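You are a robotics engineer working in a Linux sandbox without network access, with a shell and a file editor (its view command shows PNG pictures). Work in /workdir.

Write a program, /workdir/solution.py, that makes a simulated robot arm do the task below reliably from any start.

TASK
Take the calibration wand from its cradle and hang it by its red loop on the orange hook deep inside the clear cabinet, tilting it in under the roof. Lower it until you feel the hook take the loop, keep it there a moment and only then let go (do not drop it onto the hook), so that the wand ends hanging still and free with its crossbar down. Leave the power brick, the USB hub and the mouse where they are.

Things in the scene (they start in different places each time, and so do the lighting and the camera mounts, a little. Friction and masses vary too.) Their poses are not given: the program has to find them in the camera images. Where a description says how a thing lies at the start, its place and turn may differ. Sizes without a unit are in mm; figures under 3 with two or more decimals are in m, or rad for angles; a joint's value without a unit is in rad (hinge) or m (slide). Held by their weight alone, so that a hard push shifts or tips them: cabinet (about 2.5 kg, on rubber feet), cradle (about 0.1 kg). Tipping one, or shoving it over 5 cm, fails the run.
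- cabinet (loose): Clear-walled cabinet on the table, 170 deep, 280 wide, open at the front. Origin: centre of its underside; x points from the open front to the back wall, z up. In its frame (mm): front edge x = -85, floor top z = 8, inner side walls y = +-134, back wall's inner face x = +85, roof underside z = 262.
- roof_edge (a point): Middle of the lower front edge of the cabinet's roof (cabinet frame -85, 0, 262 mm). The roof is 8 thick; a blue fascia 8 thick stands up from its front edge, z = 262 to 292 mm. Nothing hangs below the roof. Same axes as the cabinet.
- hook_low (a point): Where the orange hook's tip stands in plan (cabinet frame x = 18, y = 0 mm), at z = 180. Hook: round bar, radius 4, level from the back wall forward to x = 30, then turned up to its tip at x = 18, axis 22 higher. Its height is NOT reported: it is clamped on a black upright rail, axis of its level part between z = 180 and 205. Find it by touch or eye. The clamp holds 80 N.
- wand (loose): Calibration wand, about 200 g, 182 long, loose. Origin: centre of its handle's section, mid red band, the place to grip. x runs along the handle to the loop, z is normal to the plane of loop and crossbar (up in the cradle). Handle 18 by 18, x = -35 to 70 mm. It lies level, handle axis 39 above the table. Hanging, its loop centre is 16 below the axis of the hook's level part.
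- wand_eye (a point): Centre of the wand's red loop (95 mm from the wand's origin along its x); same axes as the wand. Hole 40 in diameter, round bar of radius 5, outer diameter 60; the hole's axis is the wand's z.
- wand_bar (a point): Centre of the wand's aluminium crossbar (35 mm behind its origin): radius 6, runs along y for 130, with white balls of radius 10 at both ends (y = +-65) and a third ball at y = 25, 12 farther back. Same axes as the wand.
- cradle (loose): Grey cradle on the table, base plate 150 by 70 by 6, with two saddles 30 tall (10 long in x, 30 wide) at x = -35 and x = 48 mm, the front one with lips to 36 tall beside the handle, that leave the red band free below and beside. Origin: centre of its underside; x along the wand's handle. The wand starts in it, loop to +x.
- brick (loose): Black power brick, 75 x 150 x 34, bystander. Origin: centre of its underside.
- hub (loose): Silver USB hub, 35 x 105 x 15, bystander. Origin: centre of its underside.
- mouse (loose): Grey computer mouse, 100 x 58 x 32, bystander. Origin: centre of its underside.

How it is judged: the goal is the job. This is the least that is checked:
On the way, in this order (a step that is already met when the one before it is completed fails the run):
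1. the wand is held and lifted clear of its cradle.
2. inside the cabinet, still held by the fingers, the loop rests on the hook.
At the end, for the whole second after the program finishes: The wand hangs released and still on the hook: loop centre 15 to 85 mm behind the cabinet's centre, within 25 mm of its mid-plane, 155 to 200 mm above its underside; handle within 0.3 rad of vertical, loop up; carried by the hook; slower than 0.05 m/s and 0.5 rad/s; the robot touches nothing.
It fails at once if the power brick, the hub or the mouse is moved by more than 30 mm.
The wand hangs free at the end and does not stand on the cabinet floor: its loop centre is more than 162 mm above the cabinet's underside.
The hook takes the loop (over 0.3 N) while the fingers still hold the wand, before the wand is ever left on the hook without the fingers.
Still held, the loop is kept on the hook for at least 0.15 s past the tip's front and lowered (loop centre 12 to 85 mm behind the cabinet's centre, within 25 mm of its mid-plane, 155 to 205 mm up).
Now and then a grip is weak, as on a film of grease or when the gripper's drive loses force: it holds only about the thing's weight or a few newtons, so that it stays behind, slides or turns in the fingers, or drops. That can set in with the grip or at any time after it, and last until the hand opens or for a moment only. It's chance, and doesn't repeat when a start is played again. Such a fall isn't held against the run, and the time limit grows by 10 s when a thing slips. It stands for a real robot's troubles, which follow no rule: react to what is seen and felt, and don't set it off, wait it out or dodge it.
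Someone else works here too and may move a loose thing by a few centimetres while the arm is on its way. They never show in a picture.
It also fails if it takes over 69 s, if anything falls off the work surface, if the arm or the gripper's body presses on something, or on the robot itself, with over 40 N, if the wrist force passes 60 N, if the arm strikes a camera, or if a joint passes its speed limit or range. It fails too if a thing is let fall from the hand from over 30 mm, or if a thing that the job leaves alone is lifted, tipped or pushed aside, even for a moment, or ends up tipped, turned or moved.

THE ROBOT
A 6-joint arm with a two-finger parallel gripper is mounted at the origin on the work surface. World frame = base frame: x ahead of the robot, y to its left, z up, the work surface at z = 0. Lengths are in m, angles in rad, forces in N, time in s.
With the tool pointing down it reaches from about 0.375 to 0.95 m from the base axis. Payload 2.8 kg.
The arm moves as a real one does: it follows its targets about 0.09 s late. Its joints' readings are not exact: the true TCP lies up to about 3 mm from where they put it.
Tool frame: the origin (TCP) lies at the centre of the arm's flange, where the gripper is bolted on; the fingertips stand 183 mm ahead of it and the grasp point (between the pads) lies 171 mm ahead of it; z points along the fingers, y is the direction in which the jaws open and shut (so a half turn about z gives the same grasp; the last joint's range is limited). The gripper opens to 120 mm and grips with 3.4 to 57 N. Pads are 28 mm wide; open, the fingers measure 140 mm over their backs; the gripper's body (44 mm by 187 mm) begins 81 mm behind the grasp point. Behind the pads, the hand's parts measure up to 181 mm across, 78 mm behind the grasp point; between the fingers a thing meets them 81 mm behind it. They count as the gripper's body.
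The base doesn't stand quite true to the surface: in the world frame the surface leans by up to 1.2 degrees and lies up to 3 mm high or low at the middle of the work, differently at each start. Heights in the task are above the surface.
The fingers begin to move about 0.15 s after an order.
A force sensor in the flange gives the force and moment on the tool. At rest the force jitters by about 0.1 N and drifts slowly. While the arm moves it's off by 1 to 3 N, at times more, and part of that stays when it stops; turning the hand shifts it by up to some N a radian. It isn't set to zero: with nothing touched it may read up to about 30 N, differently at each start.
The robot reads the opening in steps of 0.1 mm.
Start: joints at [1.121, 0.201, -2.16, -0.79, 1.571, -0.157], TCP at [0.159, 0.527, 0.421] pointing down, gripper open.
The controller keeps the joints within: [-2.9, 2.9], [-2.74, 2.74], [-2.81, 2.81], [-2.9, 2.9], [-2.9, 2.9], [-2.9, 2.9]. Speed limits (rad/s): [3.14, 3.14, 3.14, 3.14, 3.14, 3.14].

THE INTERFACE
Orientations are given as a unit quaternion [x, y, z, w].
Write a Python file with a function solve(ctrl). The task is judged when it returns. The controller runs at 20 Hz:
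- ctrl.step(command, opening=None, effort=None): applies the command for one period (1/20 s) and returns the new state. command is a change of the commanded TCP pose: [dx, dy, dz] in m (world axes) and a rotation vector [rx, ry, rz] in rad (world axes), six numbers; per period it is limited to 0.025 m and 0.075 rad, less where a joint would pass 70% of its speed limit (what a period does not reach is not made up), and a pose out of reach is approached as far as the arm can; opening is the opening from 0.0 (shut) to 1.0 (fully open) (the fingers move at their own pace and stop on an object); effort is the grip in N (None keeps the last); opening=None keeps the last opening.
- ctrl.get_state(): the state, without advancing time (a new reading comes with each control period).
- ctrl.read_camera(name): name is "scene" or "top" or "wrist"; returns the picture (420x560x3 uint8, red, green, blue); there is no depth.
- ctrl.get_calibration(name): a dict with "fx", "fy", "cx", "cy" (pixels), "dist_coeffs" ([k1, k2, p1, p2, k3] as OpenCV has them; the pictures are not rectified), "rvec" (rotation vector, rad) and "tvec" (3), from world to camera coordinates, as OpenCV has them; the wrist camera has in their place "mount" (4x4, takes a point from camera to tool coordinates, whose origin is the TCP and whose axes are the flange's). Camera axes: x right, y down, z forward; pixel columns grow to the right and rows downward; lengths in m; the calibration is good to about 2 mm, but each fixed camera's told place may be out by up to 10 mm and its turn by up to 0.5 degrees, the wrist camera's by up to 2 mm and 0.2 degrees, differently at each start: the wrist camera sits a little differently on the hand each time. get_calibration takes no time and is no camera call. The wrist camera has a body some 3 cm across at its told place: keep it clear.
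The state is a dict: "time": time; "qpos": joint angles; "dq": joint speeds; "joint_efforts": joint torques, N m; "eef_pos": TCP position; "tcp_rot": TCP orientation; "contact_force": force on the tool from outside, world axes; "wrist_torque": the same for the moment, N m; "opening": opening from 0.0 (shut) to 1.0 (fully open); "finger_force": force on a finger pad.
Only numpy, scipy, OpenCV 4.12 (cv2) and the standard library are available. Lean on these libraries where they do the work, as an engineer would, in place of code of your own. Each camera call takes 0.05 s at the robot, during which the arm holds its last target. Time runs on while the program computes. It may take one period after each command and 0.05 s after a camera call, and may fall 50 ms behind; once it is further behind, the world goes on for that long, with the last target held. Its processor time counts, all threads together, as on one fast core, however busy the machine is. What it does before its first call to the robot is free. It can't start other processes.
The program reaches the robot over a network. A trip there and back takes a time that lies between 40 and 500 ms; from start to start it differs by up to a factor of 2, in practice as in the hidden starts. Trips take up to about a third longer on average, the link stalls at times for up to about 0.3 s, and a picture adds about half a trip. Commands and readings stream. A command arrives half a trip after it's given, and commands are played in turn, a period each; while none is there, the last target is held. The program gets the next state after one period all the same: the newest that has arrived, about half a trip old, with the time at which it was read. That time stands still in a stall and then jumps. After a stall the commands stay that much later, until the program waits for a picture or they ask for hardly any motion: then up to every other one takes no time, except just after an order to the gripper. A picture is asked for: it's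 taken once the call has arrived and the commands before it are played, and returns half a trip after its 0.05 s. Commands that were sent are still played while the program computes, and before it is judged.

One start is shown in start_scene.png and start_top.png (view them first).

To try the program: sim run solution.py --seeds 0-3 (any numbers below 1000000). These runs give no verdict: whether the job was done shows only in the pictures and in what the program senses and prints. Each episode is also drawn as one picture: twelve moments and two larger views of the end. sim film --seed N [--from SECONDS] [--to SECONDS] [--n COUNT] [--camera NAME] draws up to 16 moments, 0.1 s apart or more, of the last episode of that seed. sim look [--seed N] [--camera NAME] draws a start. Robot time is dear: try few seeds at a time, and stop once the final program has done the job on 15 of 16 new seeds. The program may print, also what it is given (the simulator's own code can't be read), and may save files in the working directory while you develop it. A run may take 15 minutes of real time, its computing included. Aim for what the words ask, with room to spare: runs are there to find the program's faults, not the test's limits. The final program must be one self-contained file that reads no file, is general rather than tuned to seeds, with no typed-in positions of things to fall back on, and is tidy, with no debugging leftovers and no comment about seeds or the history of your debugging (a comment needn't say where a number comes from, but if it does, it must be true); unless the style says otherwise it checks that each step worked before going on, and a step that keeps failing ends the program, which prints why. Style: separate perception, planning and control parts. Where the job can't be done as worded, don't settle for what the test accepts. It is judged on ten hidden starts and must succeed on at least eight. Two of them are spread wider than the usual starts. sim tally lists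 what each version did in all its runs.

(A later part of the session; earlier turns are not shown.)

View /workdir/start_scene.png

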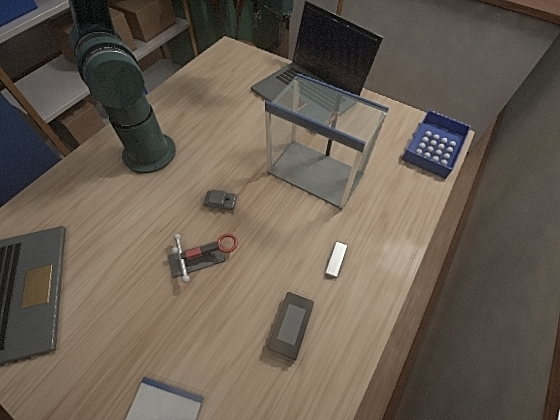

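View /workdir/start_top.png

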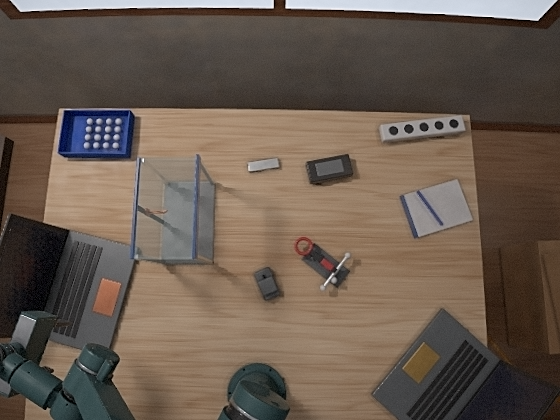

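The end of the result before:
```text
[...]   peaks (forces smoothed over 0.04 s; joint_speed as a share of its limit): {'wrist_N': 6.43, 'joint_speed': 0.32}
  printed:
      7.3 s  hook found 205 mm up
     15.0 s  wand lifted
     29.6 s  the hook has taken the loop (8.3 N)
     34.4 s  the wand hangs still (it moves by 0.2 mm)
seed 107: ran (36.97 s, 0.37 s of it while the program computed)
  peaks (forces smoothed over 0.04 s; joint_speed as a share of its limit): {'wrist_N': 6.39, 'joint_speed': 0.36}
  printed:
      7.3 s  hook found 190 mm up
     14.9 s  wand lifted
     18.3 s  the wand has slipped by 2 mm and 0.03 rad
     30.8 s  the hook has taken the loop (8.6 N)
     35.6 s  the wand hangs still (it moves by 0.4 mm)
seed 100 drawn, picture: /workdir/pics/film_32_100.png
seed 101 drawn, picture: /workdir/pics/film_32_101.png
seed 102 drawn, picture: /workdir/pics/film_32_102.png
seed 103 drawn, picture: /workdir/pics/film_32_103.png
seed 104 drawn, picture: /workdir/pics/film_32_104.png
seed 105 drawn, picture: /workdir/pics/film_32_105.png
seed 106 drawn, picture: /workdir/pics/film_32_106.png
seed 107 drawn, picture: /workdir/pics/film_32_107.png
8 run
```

```bash
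cd /workdir; grep -n "def " solution.py | awk '{print $3}' | cut -d'(' -f1 | sort | uniq -d; wc -l src/*; cat > ends.py <<'E'
import cv2,glob,sys,numpy as np
I=[]
for f in sorted(glob.glob(sys.argv[1])):
    a=cv2.imread(f);w=a[675:,:600][::-1,::-1];s=cv2.resize(a[450:675,900:1200],(300,225));s0=a[0:225,0:300]
    I.append(np.hstack([w,np.vstack([s0,s])]))
I+=[0*I[0]]*(len(I)%2)
cv2.imwrite('m.png',np.vstack([np.hstack(I[i:i+2]) for i in range(0,len(I),2)]))
E
python3 ends.py 'pics/film_32_*'; sim film --seed 100 --from 14.2 --to 18.6 --n 12 --camera wrist;  sim film --seed 103 --from 15.5 --to 19.5 --n 8 --camera wrist
```

View /workdir/m.png

```text

__init__
expected):
guess):
outline,
  128 src/a_geom.py
  371 src/b_perc.py
  260 src/c_plan.py
  151 src/d_ctl.py
  362 src/e_task.py
 1272 total
picture: /workdir/pics/part_2_100.png
picture: /workdir/pics/part_3_103.png
```

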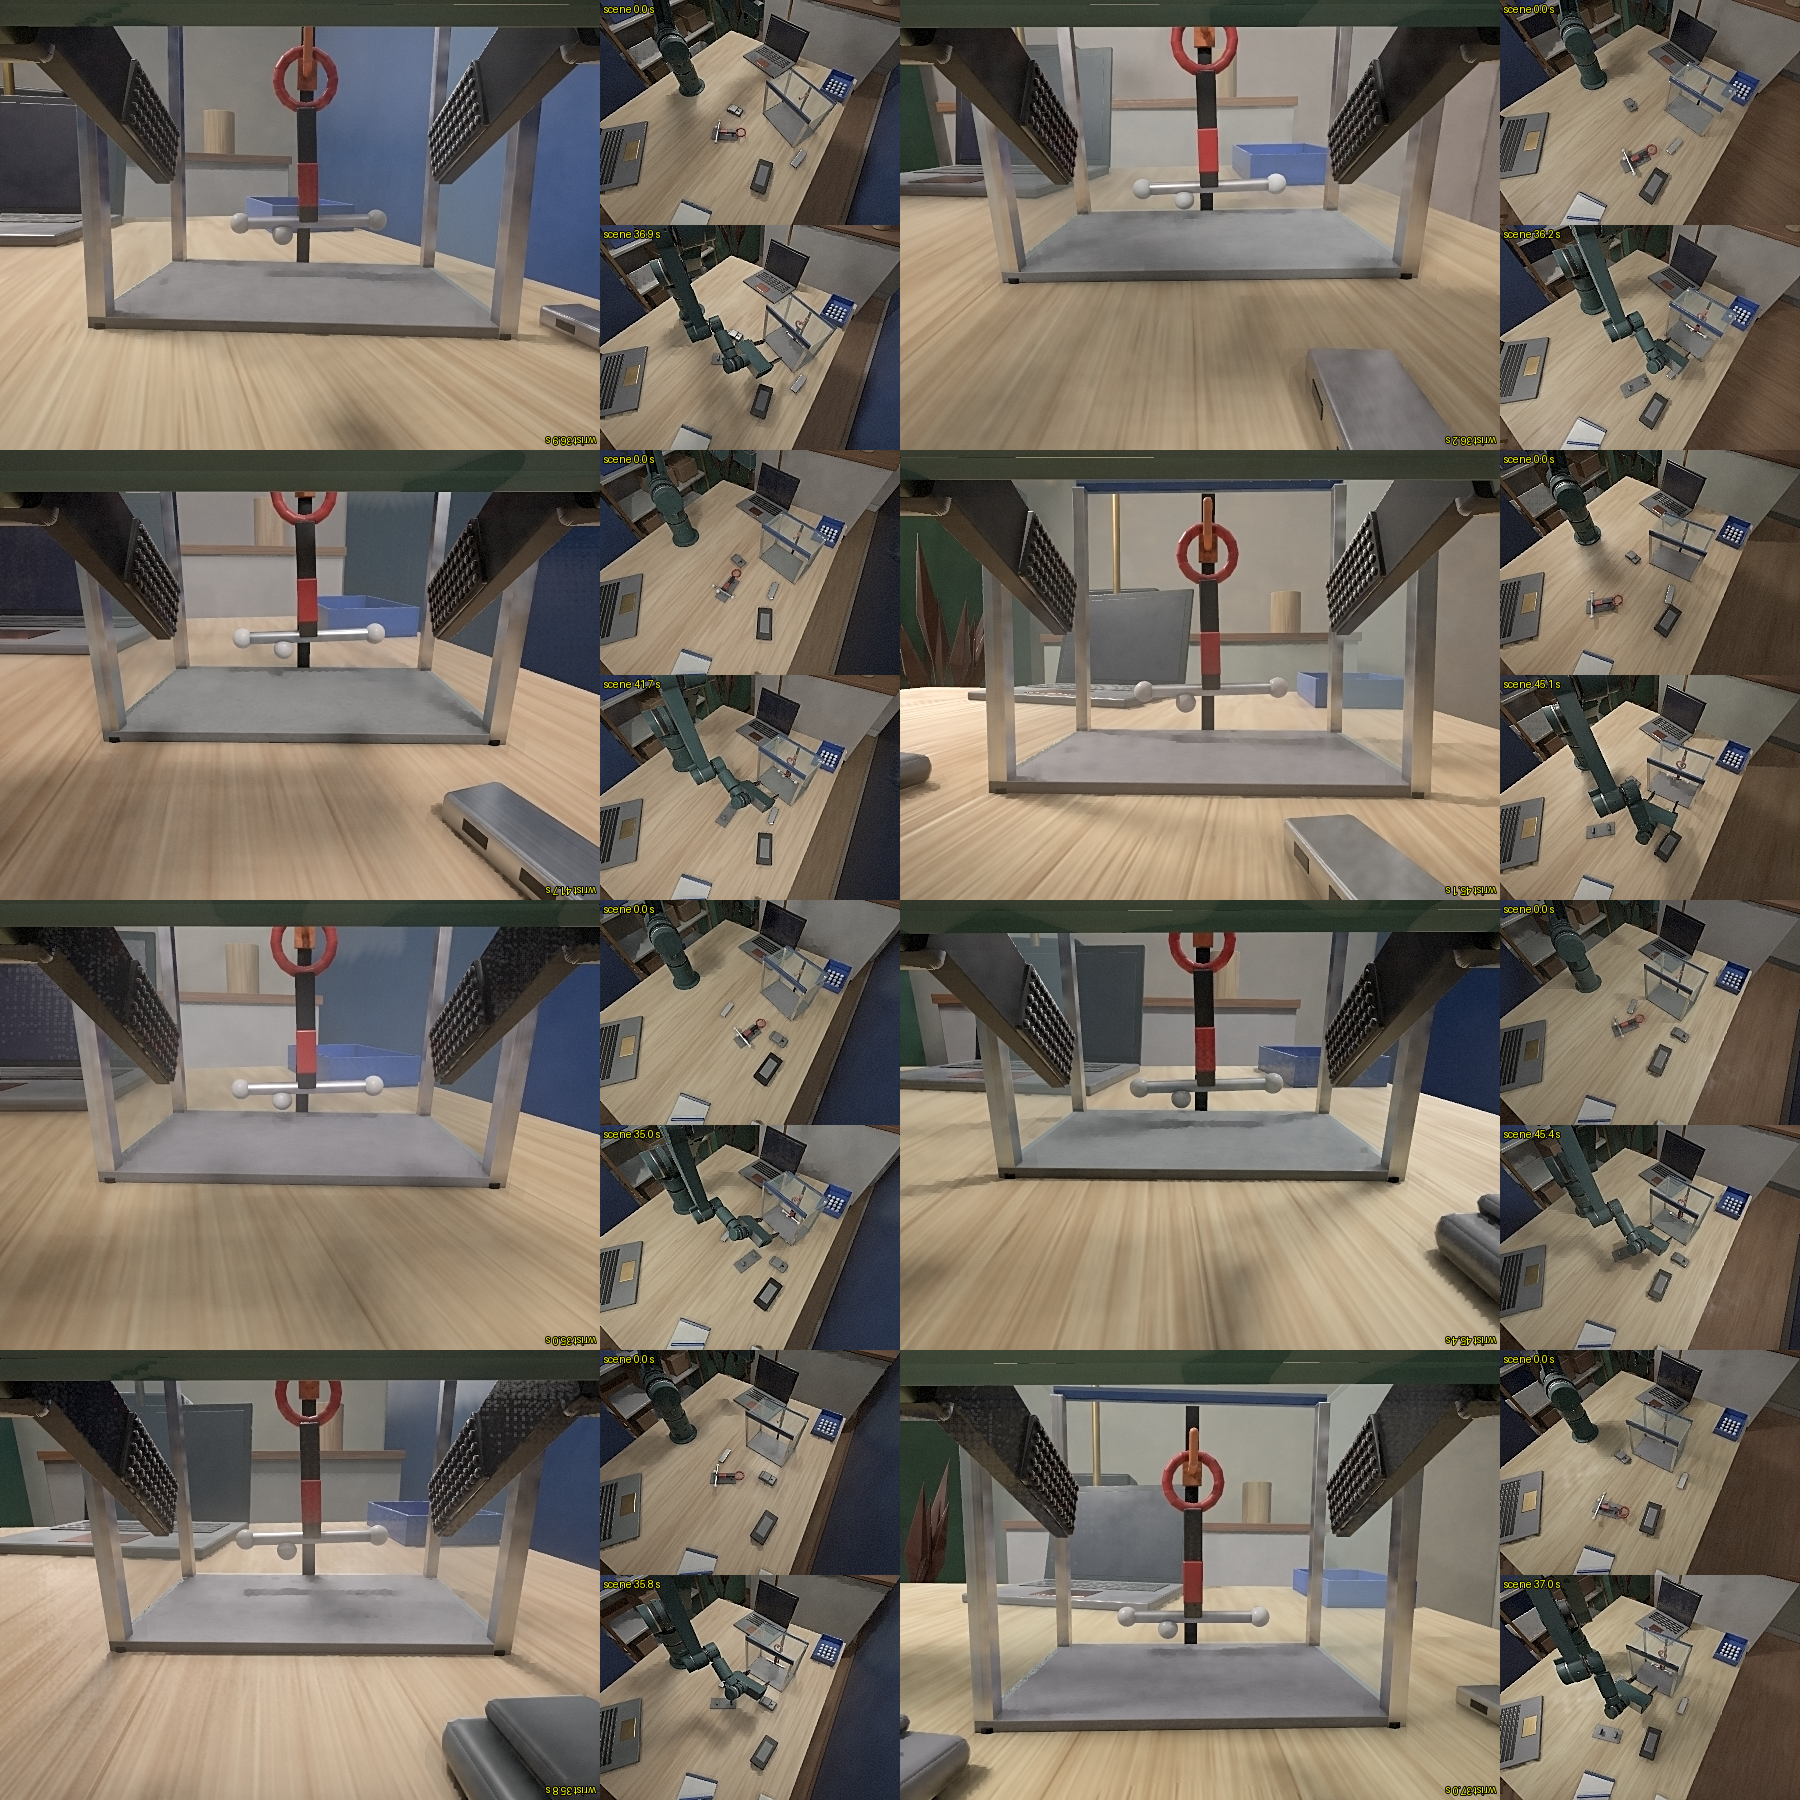

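View /workdir/pics/part_2_100.png

View /workdir/pics/part_3_103.png

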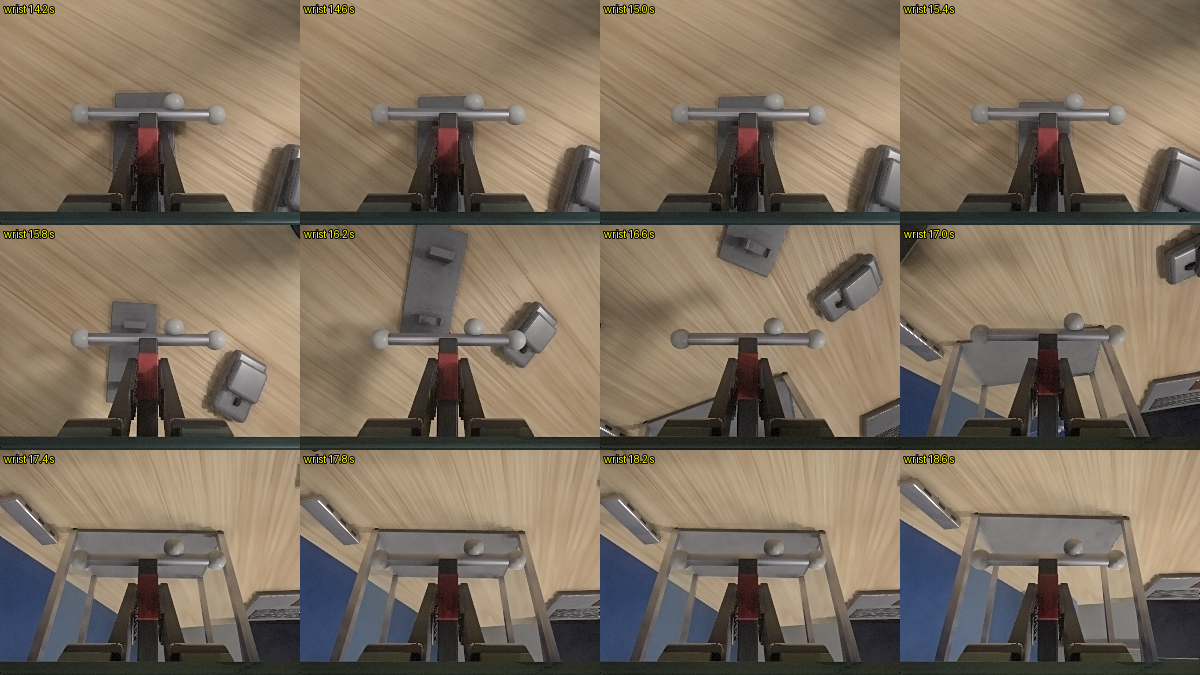

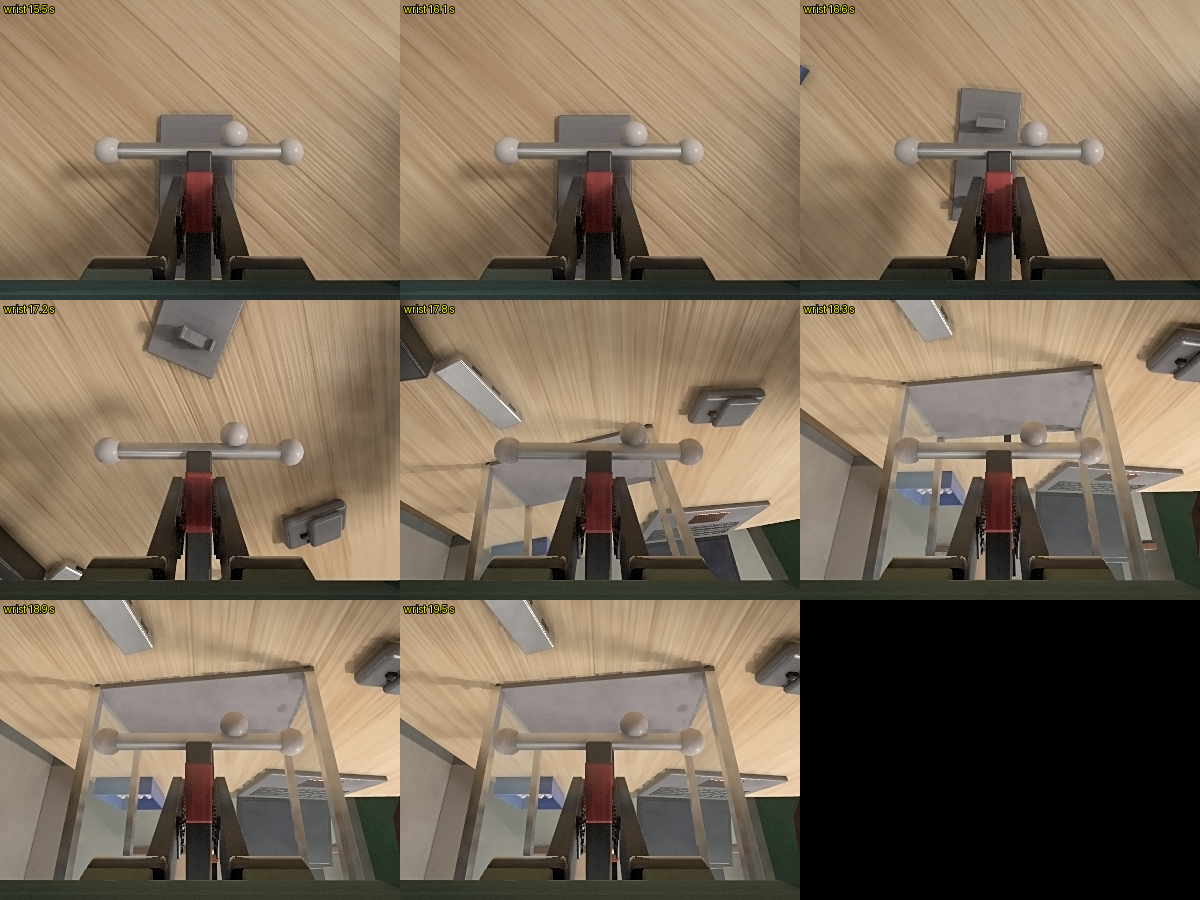

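```bash
cd /workdir; sim run solution.py --seeds 108-115; python3 ends.py "pics/film_40_*"; ls pics | tail -12
```

View /workdir/m.png

```text
seed 108: ran (42.45 s, 0.47 s of it while the program computed)
  peaks (forces smoothed over 0.04 s; joint_speed as a share of its limit): {'wrist_N': 5.79, 'joint_speed': 0.44}; upsets: ['cabinet was moved 27 mm at 8.8 s']
  printed:
      7.4 s  hook found 187 mm up
     15.2 s  wand lifted
     18.5 s  the cabinet has moved
     22.2 s  hook found 187 mm up
     36.3 s  the hook has taken the loop (7.8 N)
     41.1 s  the wand hangs still (it moves by 1.0 mm)
seed 109: ran (36.38 s, 0.38 s of it while the program computed)
  peaks (forces smoothed over 0.04 s; joint_speed as a share of its limit): {'wrist_N': 5.39, 'joint_speed': 0.34}
  printed:
      7.3 s  hook found 192 mm up
     15.3 s  wand lifted
     30.1 s  the hook has taken the loop (7.4 N)
     35.0 s  the wand hangs still (it moves by 0.8 mm)
seed 110: ran (37.26 s, 0.38 s of it while the program computed)
  peaks (forces smoothed over 0.04 s; joint_speed as a share of its limit): {'wrist_N': 6.04, 'joint_speed': 0.33}
  printed:
      7.3 s  hook found 185 mm up
     15.4 s  wand lifted
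     30.7 s  the hook has taken the loop (8.3 N)
     35.9 s  the wand hangs still (it moves by 0.5 mm)
seed 111: ran (38.36 s, 0.37 s of it while the program computed)
  peaks (forces smoothed over 0.04 s; joint_speed as a share of its limit): {'wrist_N': 6.95, 'joint_speed': 0.38}
  printed:
      7.4 s  hook found 198 mm up
     16.2 s  wand lifted
     32.1 s  the hook has taken the loop (8.8 N)
     37.0 s  the wand hangs still (it moves by 1.0 mm)
seed 112: ran (37.28 s, 0.36 s of it while the program computed)
  peaks (forces smoothed over 0.04 s; joint_speed as a share of its limit): {'wrist_N': 7.8, 'joint_speed': 0.34}
  printed:
      7.4 s  hook found 180 mm up
     15.8 s  wand lifted
     30.9 s  the hook has taken the loop (9.0 N)
     35.9 s  the wand hangs still (it moves by 0.6 mm)
seed 113: ran (36.43 s, 0.37 s of it while the program computed)
  peaks (forces smoothed over 0.04 s; joint_speed as a share of its limit): {'wrist_N': 6.38, 'joint_speed': 0.35}
  printed:
      7.1 s  hook found 192 mm up
     15.1 s  wand lifted
     30.1 s  the hook has taken the loop (7.8 N)
     35.1 s  the wand hangs still (it moves by 0.3 mm)
seed 114: ran (40.51 s, 0.37 s of it while the program computed)
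  peaks (forces smoothed over 0.04 s; joint_speed as a share of its limit): {'wrist_N': 13.61, 'joint_speed': 0.36}
  printed:
      7.2 s  hook found 193 mm up
     15.1 s  wand lifted
     18.2 s  the wand has slipped by 4 mm and 0.10 rad
     34.1 s  the hook has taken the loop (6.6 N)
     39.2 s  the wand hangs still (it moves by 0.2 mm)
seed 115: ran (37.8 s, 0.37 s of it while the program computed)
  peaks (forces smoothed over 0.04 s; joint_speed as a share of its limit): {'wrist_N': 7.48, 'joint_speed': 0.35}
  printed:
      7.5 s  hook found 180 mm up
     15.7 s  wand lifted
     31.4 s  the hook has taken the loop (8.2 N)
     36.5 s  the wand hangs still (it moves by 0.5 mm)
seed 108 drawn, picture: /workdir/pics/film_40_108.png
seed 109 drawn, picture: /workdir/pics/film_40_109.png
seed 110 drawn, picture: /workdir/pics/film_40_110.png
seed 111 drawn, picture: /workdir/pics/film_40_111.png
seed 112 drawn, picture: /workdir/pics/film_40_112.png
seed 113 drawn, picture: /workdir/pics/film_40_113.png
seed 114 drawn, picture: /workdir/pics/film_40_114.png
seed 115 drawn, picture: /workdir/pics/film_40_115.png
8 run
look_2.png
look_3.png
look_4.png
look_5.png
look_6.png
look_7.png
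look_8.png
look_9.png
part_0_2.png
part_1_2.png
part_2_100.png
part_3_103.png
```

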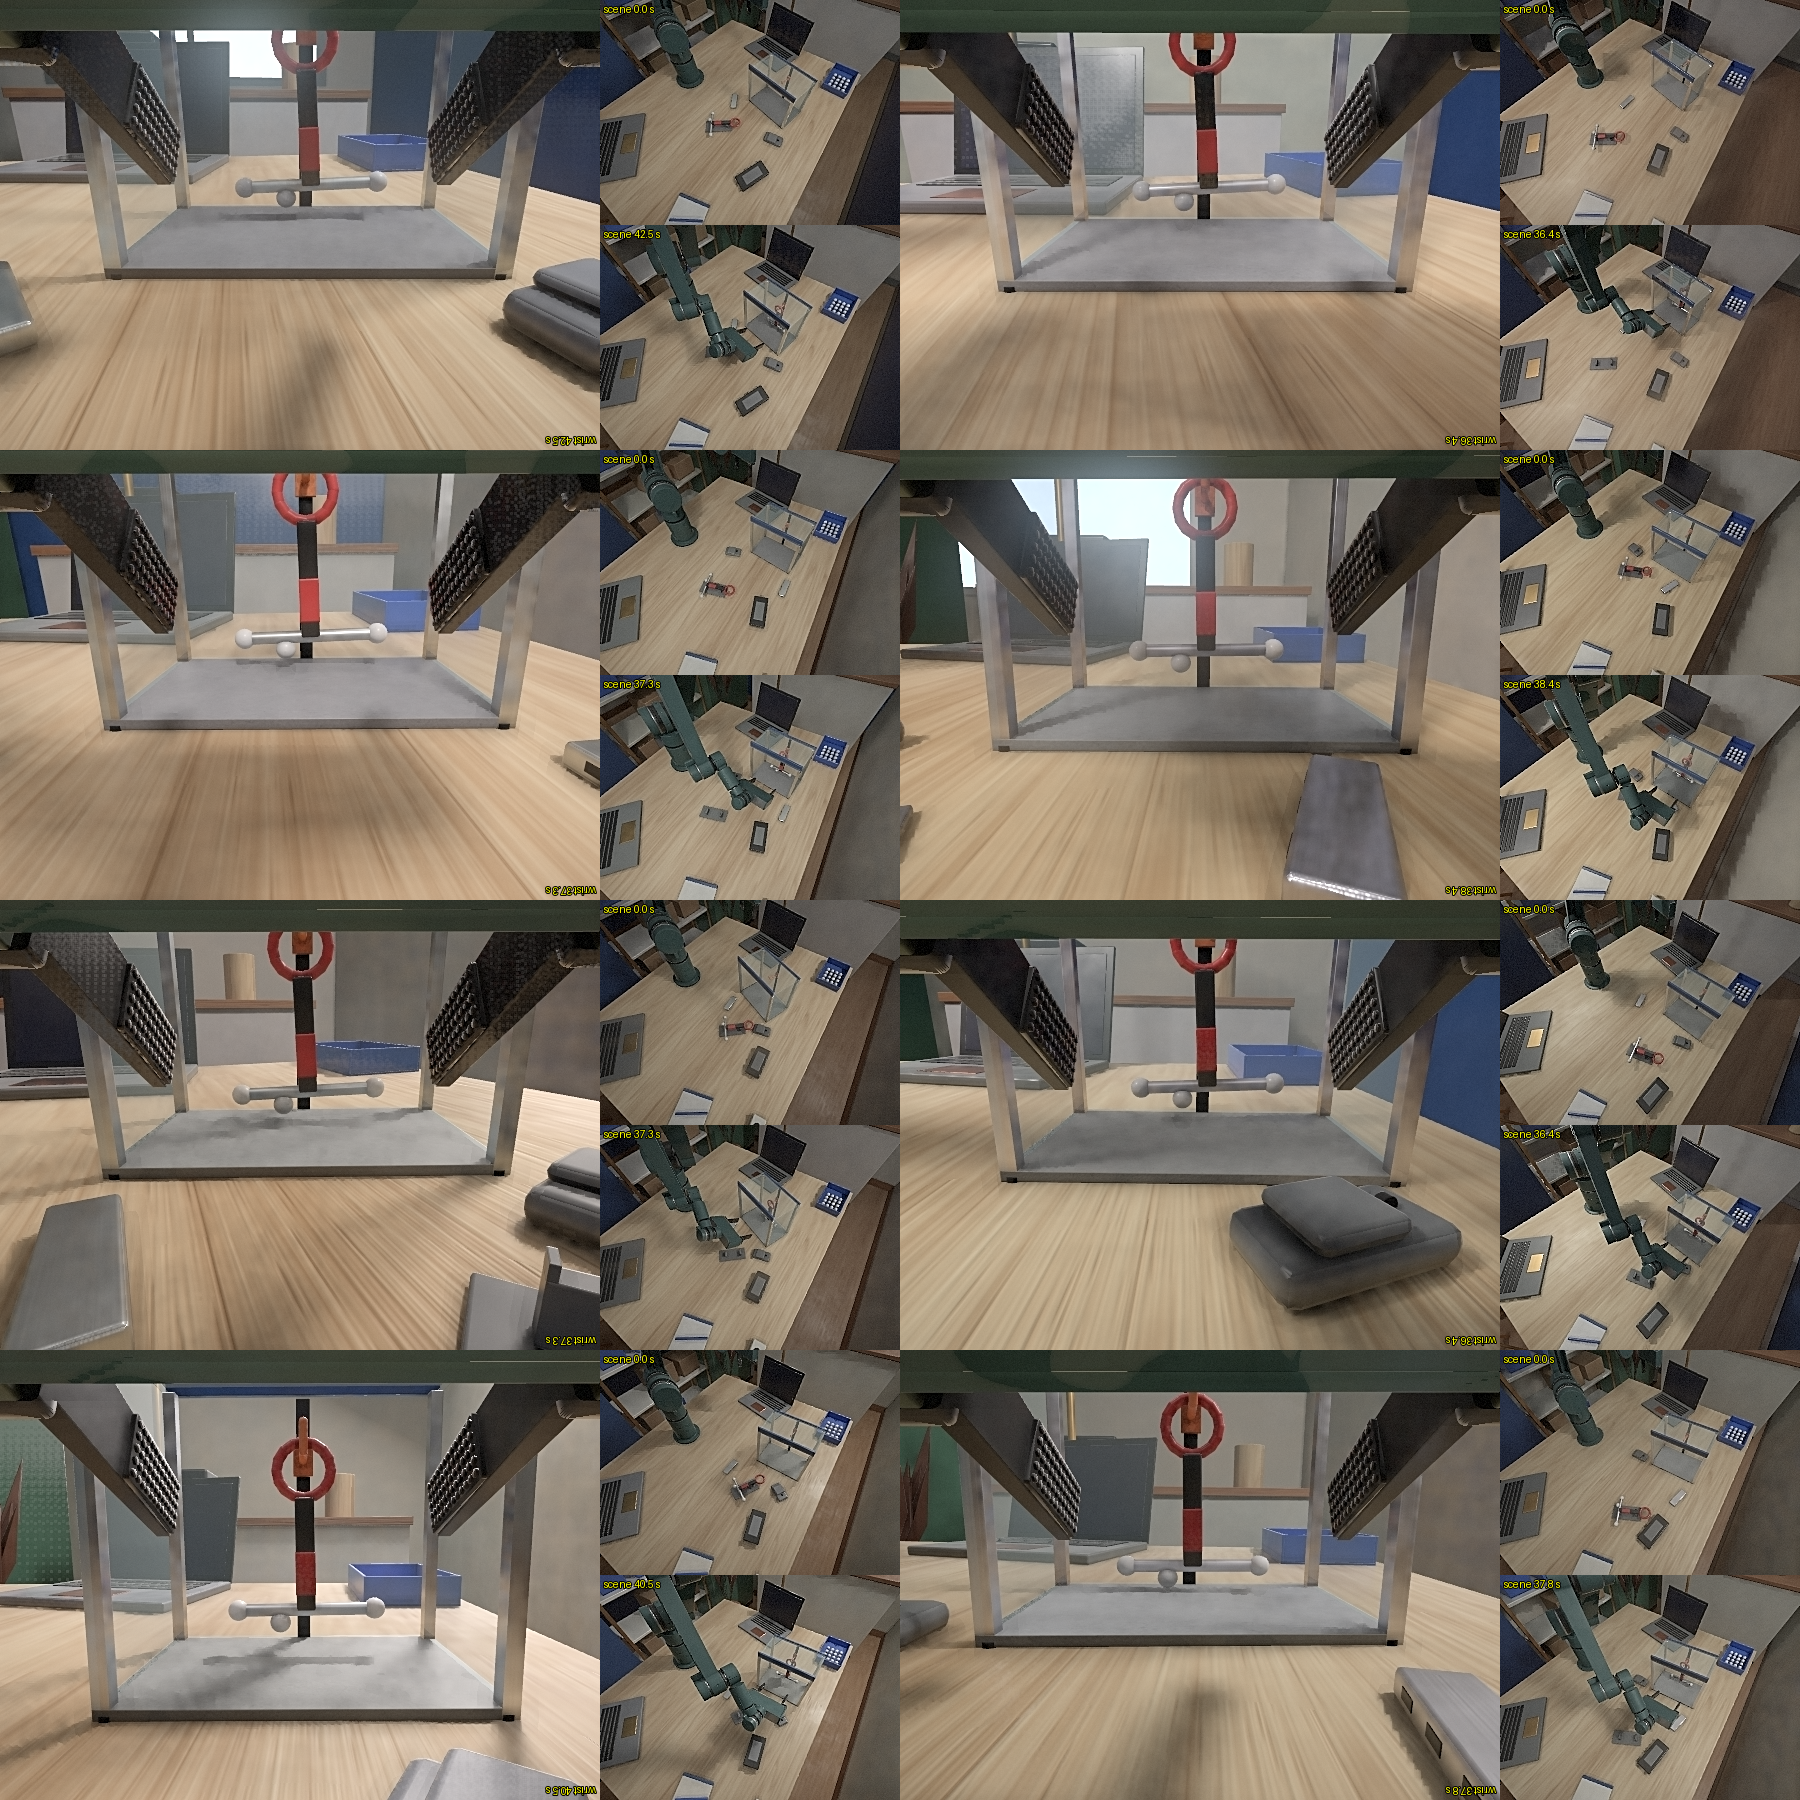

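```bash
cd /workdir; sim film --seed 114 --from 24 --to 35 --n 12 --camera wrist; sim tally; grep -nE "seed|debug|open\(|pickle" solution.py; cat src/[a-z]_*.py | cmp - solution.py && echo same
```

View /workdir/pics/part_4_114.png

```text
picture: /workdir/pics/part_4_114.png
versions 1-2: 2 runs
version 3, trial.py: 1 runs, on seeds 0; peak wrist force 5 N, highest fall 0 mm, largest shift of a thing to be left alone 0 mm
version 4, trial.py: 4 runs, on seeds 1-4; peak wrist force 35 N, highest fall 0 mm, largest shift of a thing to be left alone 0 mm
version 5, trial.py: 4 runs, on seeds 2,4-6; peak wrist force 6 N, highest fall 0 mm, largest shift of a thing to be left alone 0 mm
version 6, trial.py: 4 runs, on seeds 2,4,7-8; peak wrist force 6 N, highest fall 0 mm, largest shift of a thing to be left alone 0 mm
version 7, inj_drop.py: 1 runs, on seeds 9; peak wrist force 6 N, highest fall 68 mm, largest shift of a thing to be left alone 0 mm
version 8, inj_slide.py: 1 runs, on seeds 10; peak wrist force 3 N, highest fall 77 mm, largest shift of a thing to be left alone 0 mm
version 9, trial.py: 3 runs, on seeds 8,11-12; peak wrist force 8 N, highest fall 0 mm, largest shift of a thing to be left alone 0 mm
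version 10, inj_slide.py: 1 runs, on seeds 10; peak wrist force 22 N, highest fall 24 mm, largest shift of a thing to be left alone 0 mm
version 11, inj_weak.py: 1 runs, on seeds 13; peak wrist force 5 N, highest fall 0 mm, largest shift of a thing to be left alone 0 mm
version 12, inj_slide.py: 1 runs, on seeds 14; peak wrist force 3 N, highest fall 2 mm, largest shift of a thing to be left alone 0 mm
version 13, inj_in.py: 1 runs, on seeds 15; peak wrist force 6 N, highest fall 1 mm, largest shift of a thing to be left alone 0 mm
version 14, solution.py as it stands: 16 runs, on seeds 100-115; peak wrist force 14 N, highest fall 0 mm, largest shift of a thing to be left alone 0 mm
same
```

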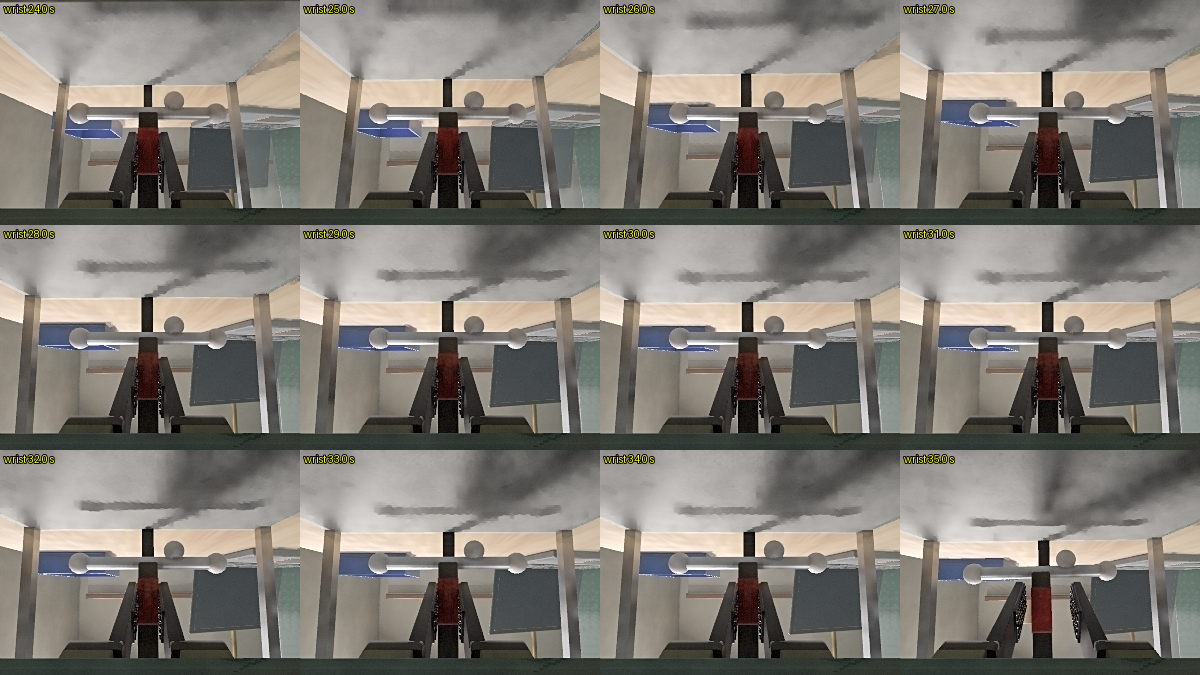

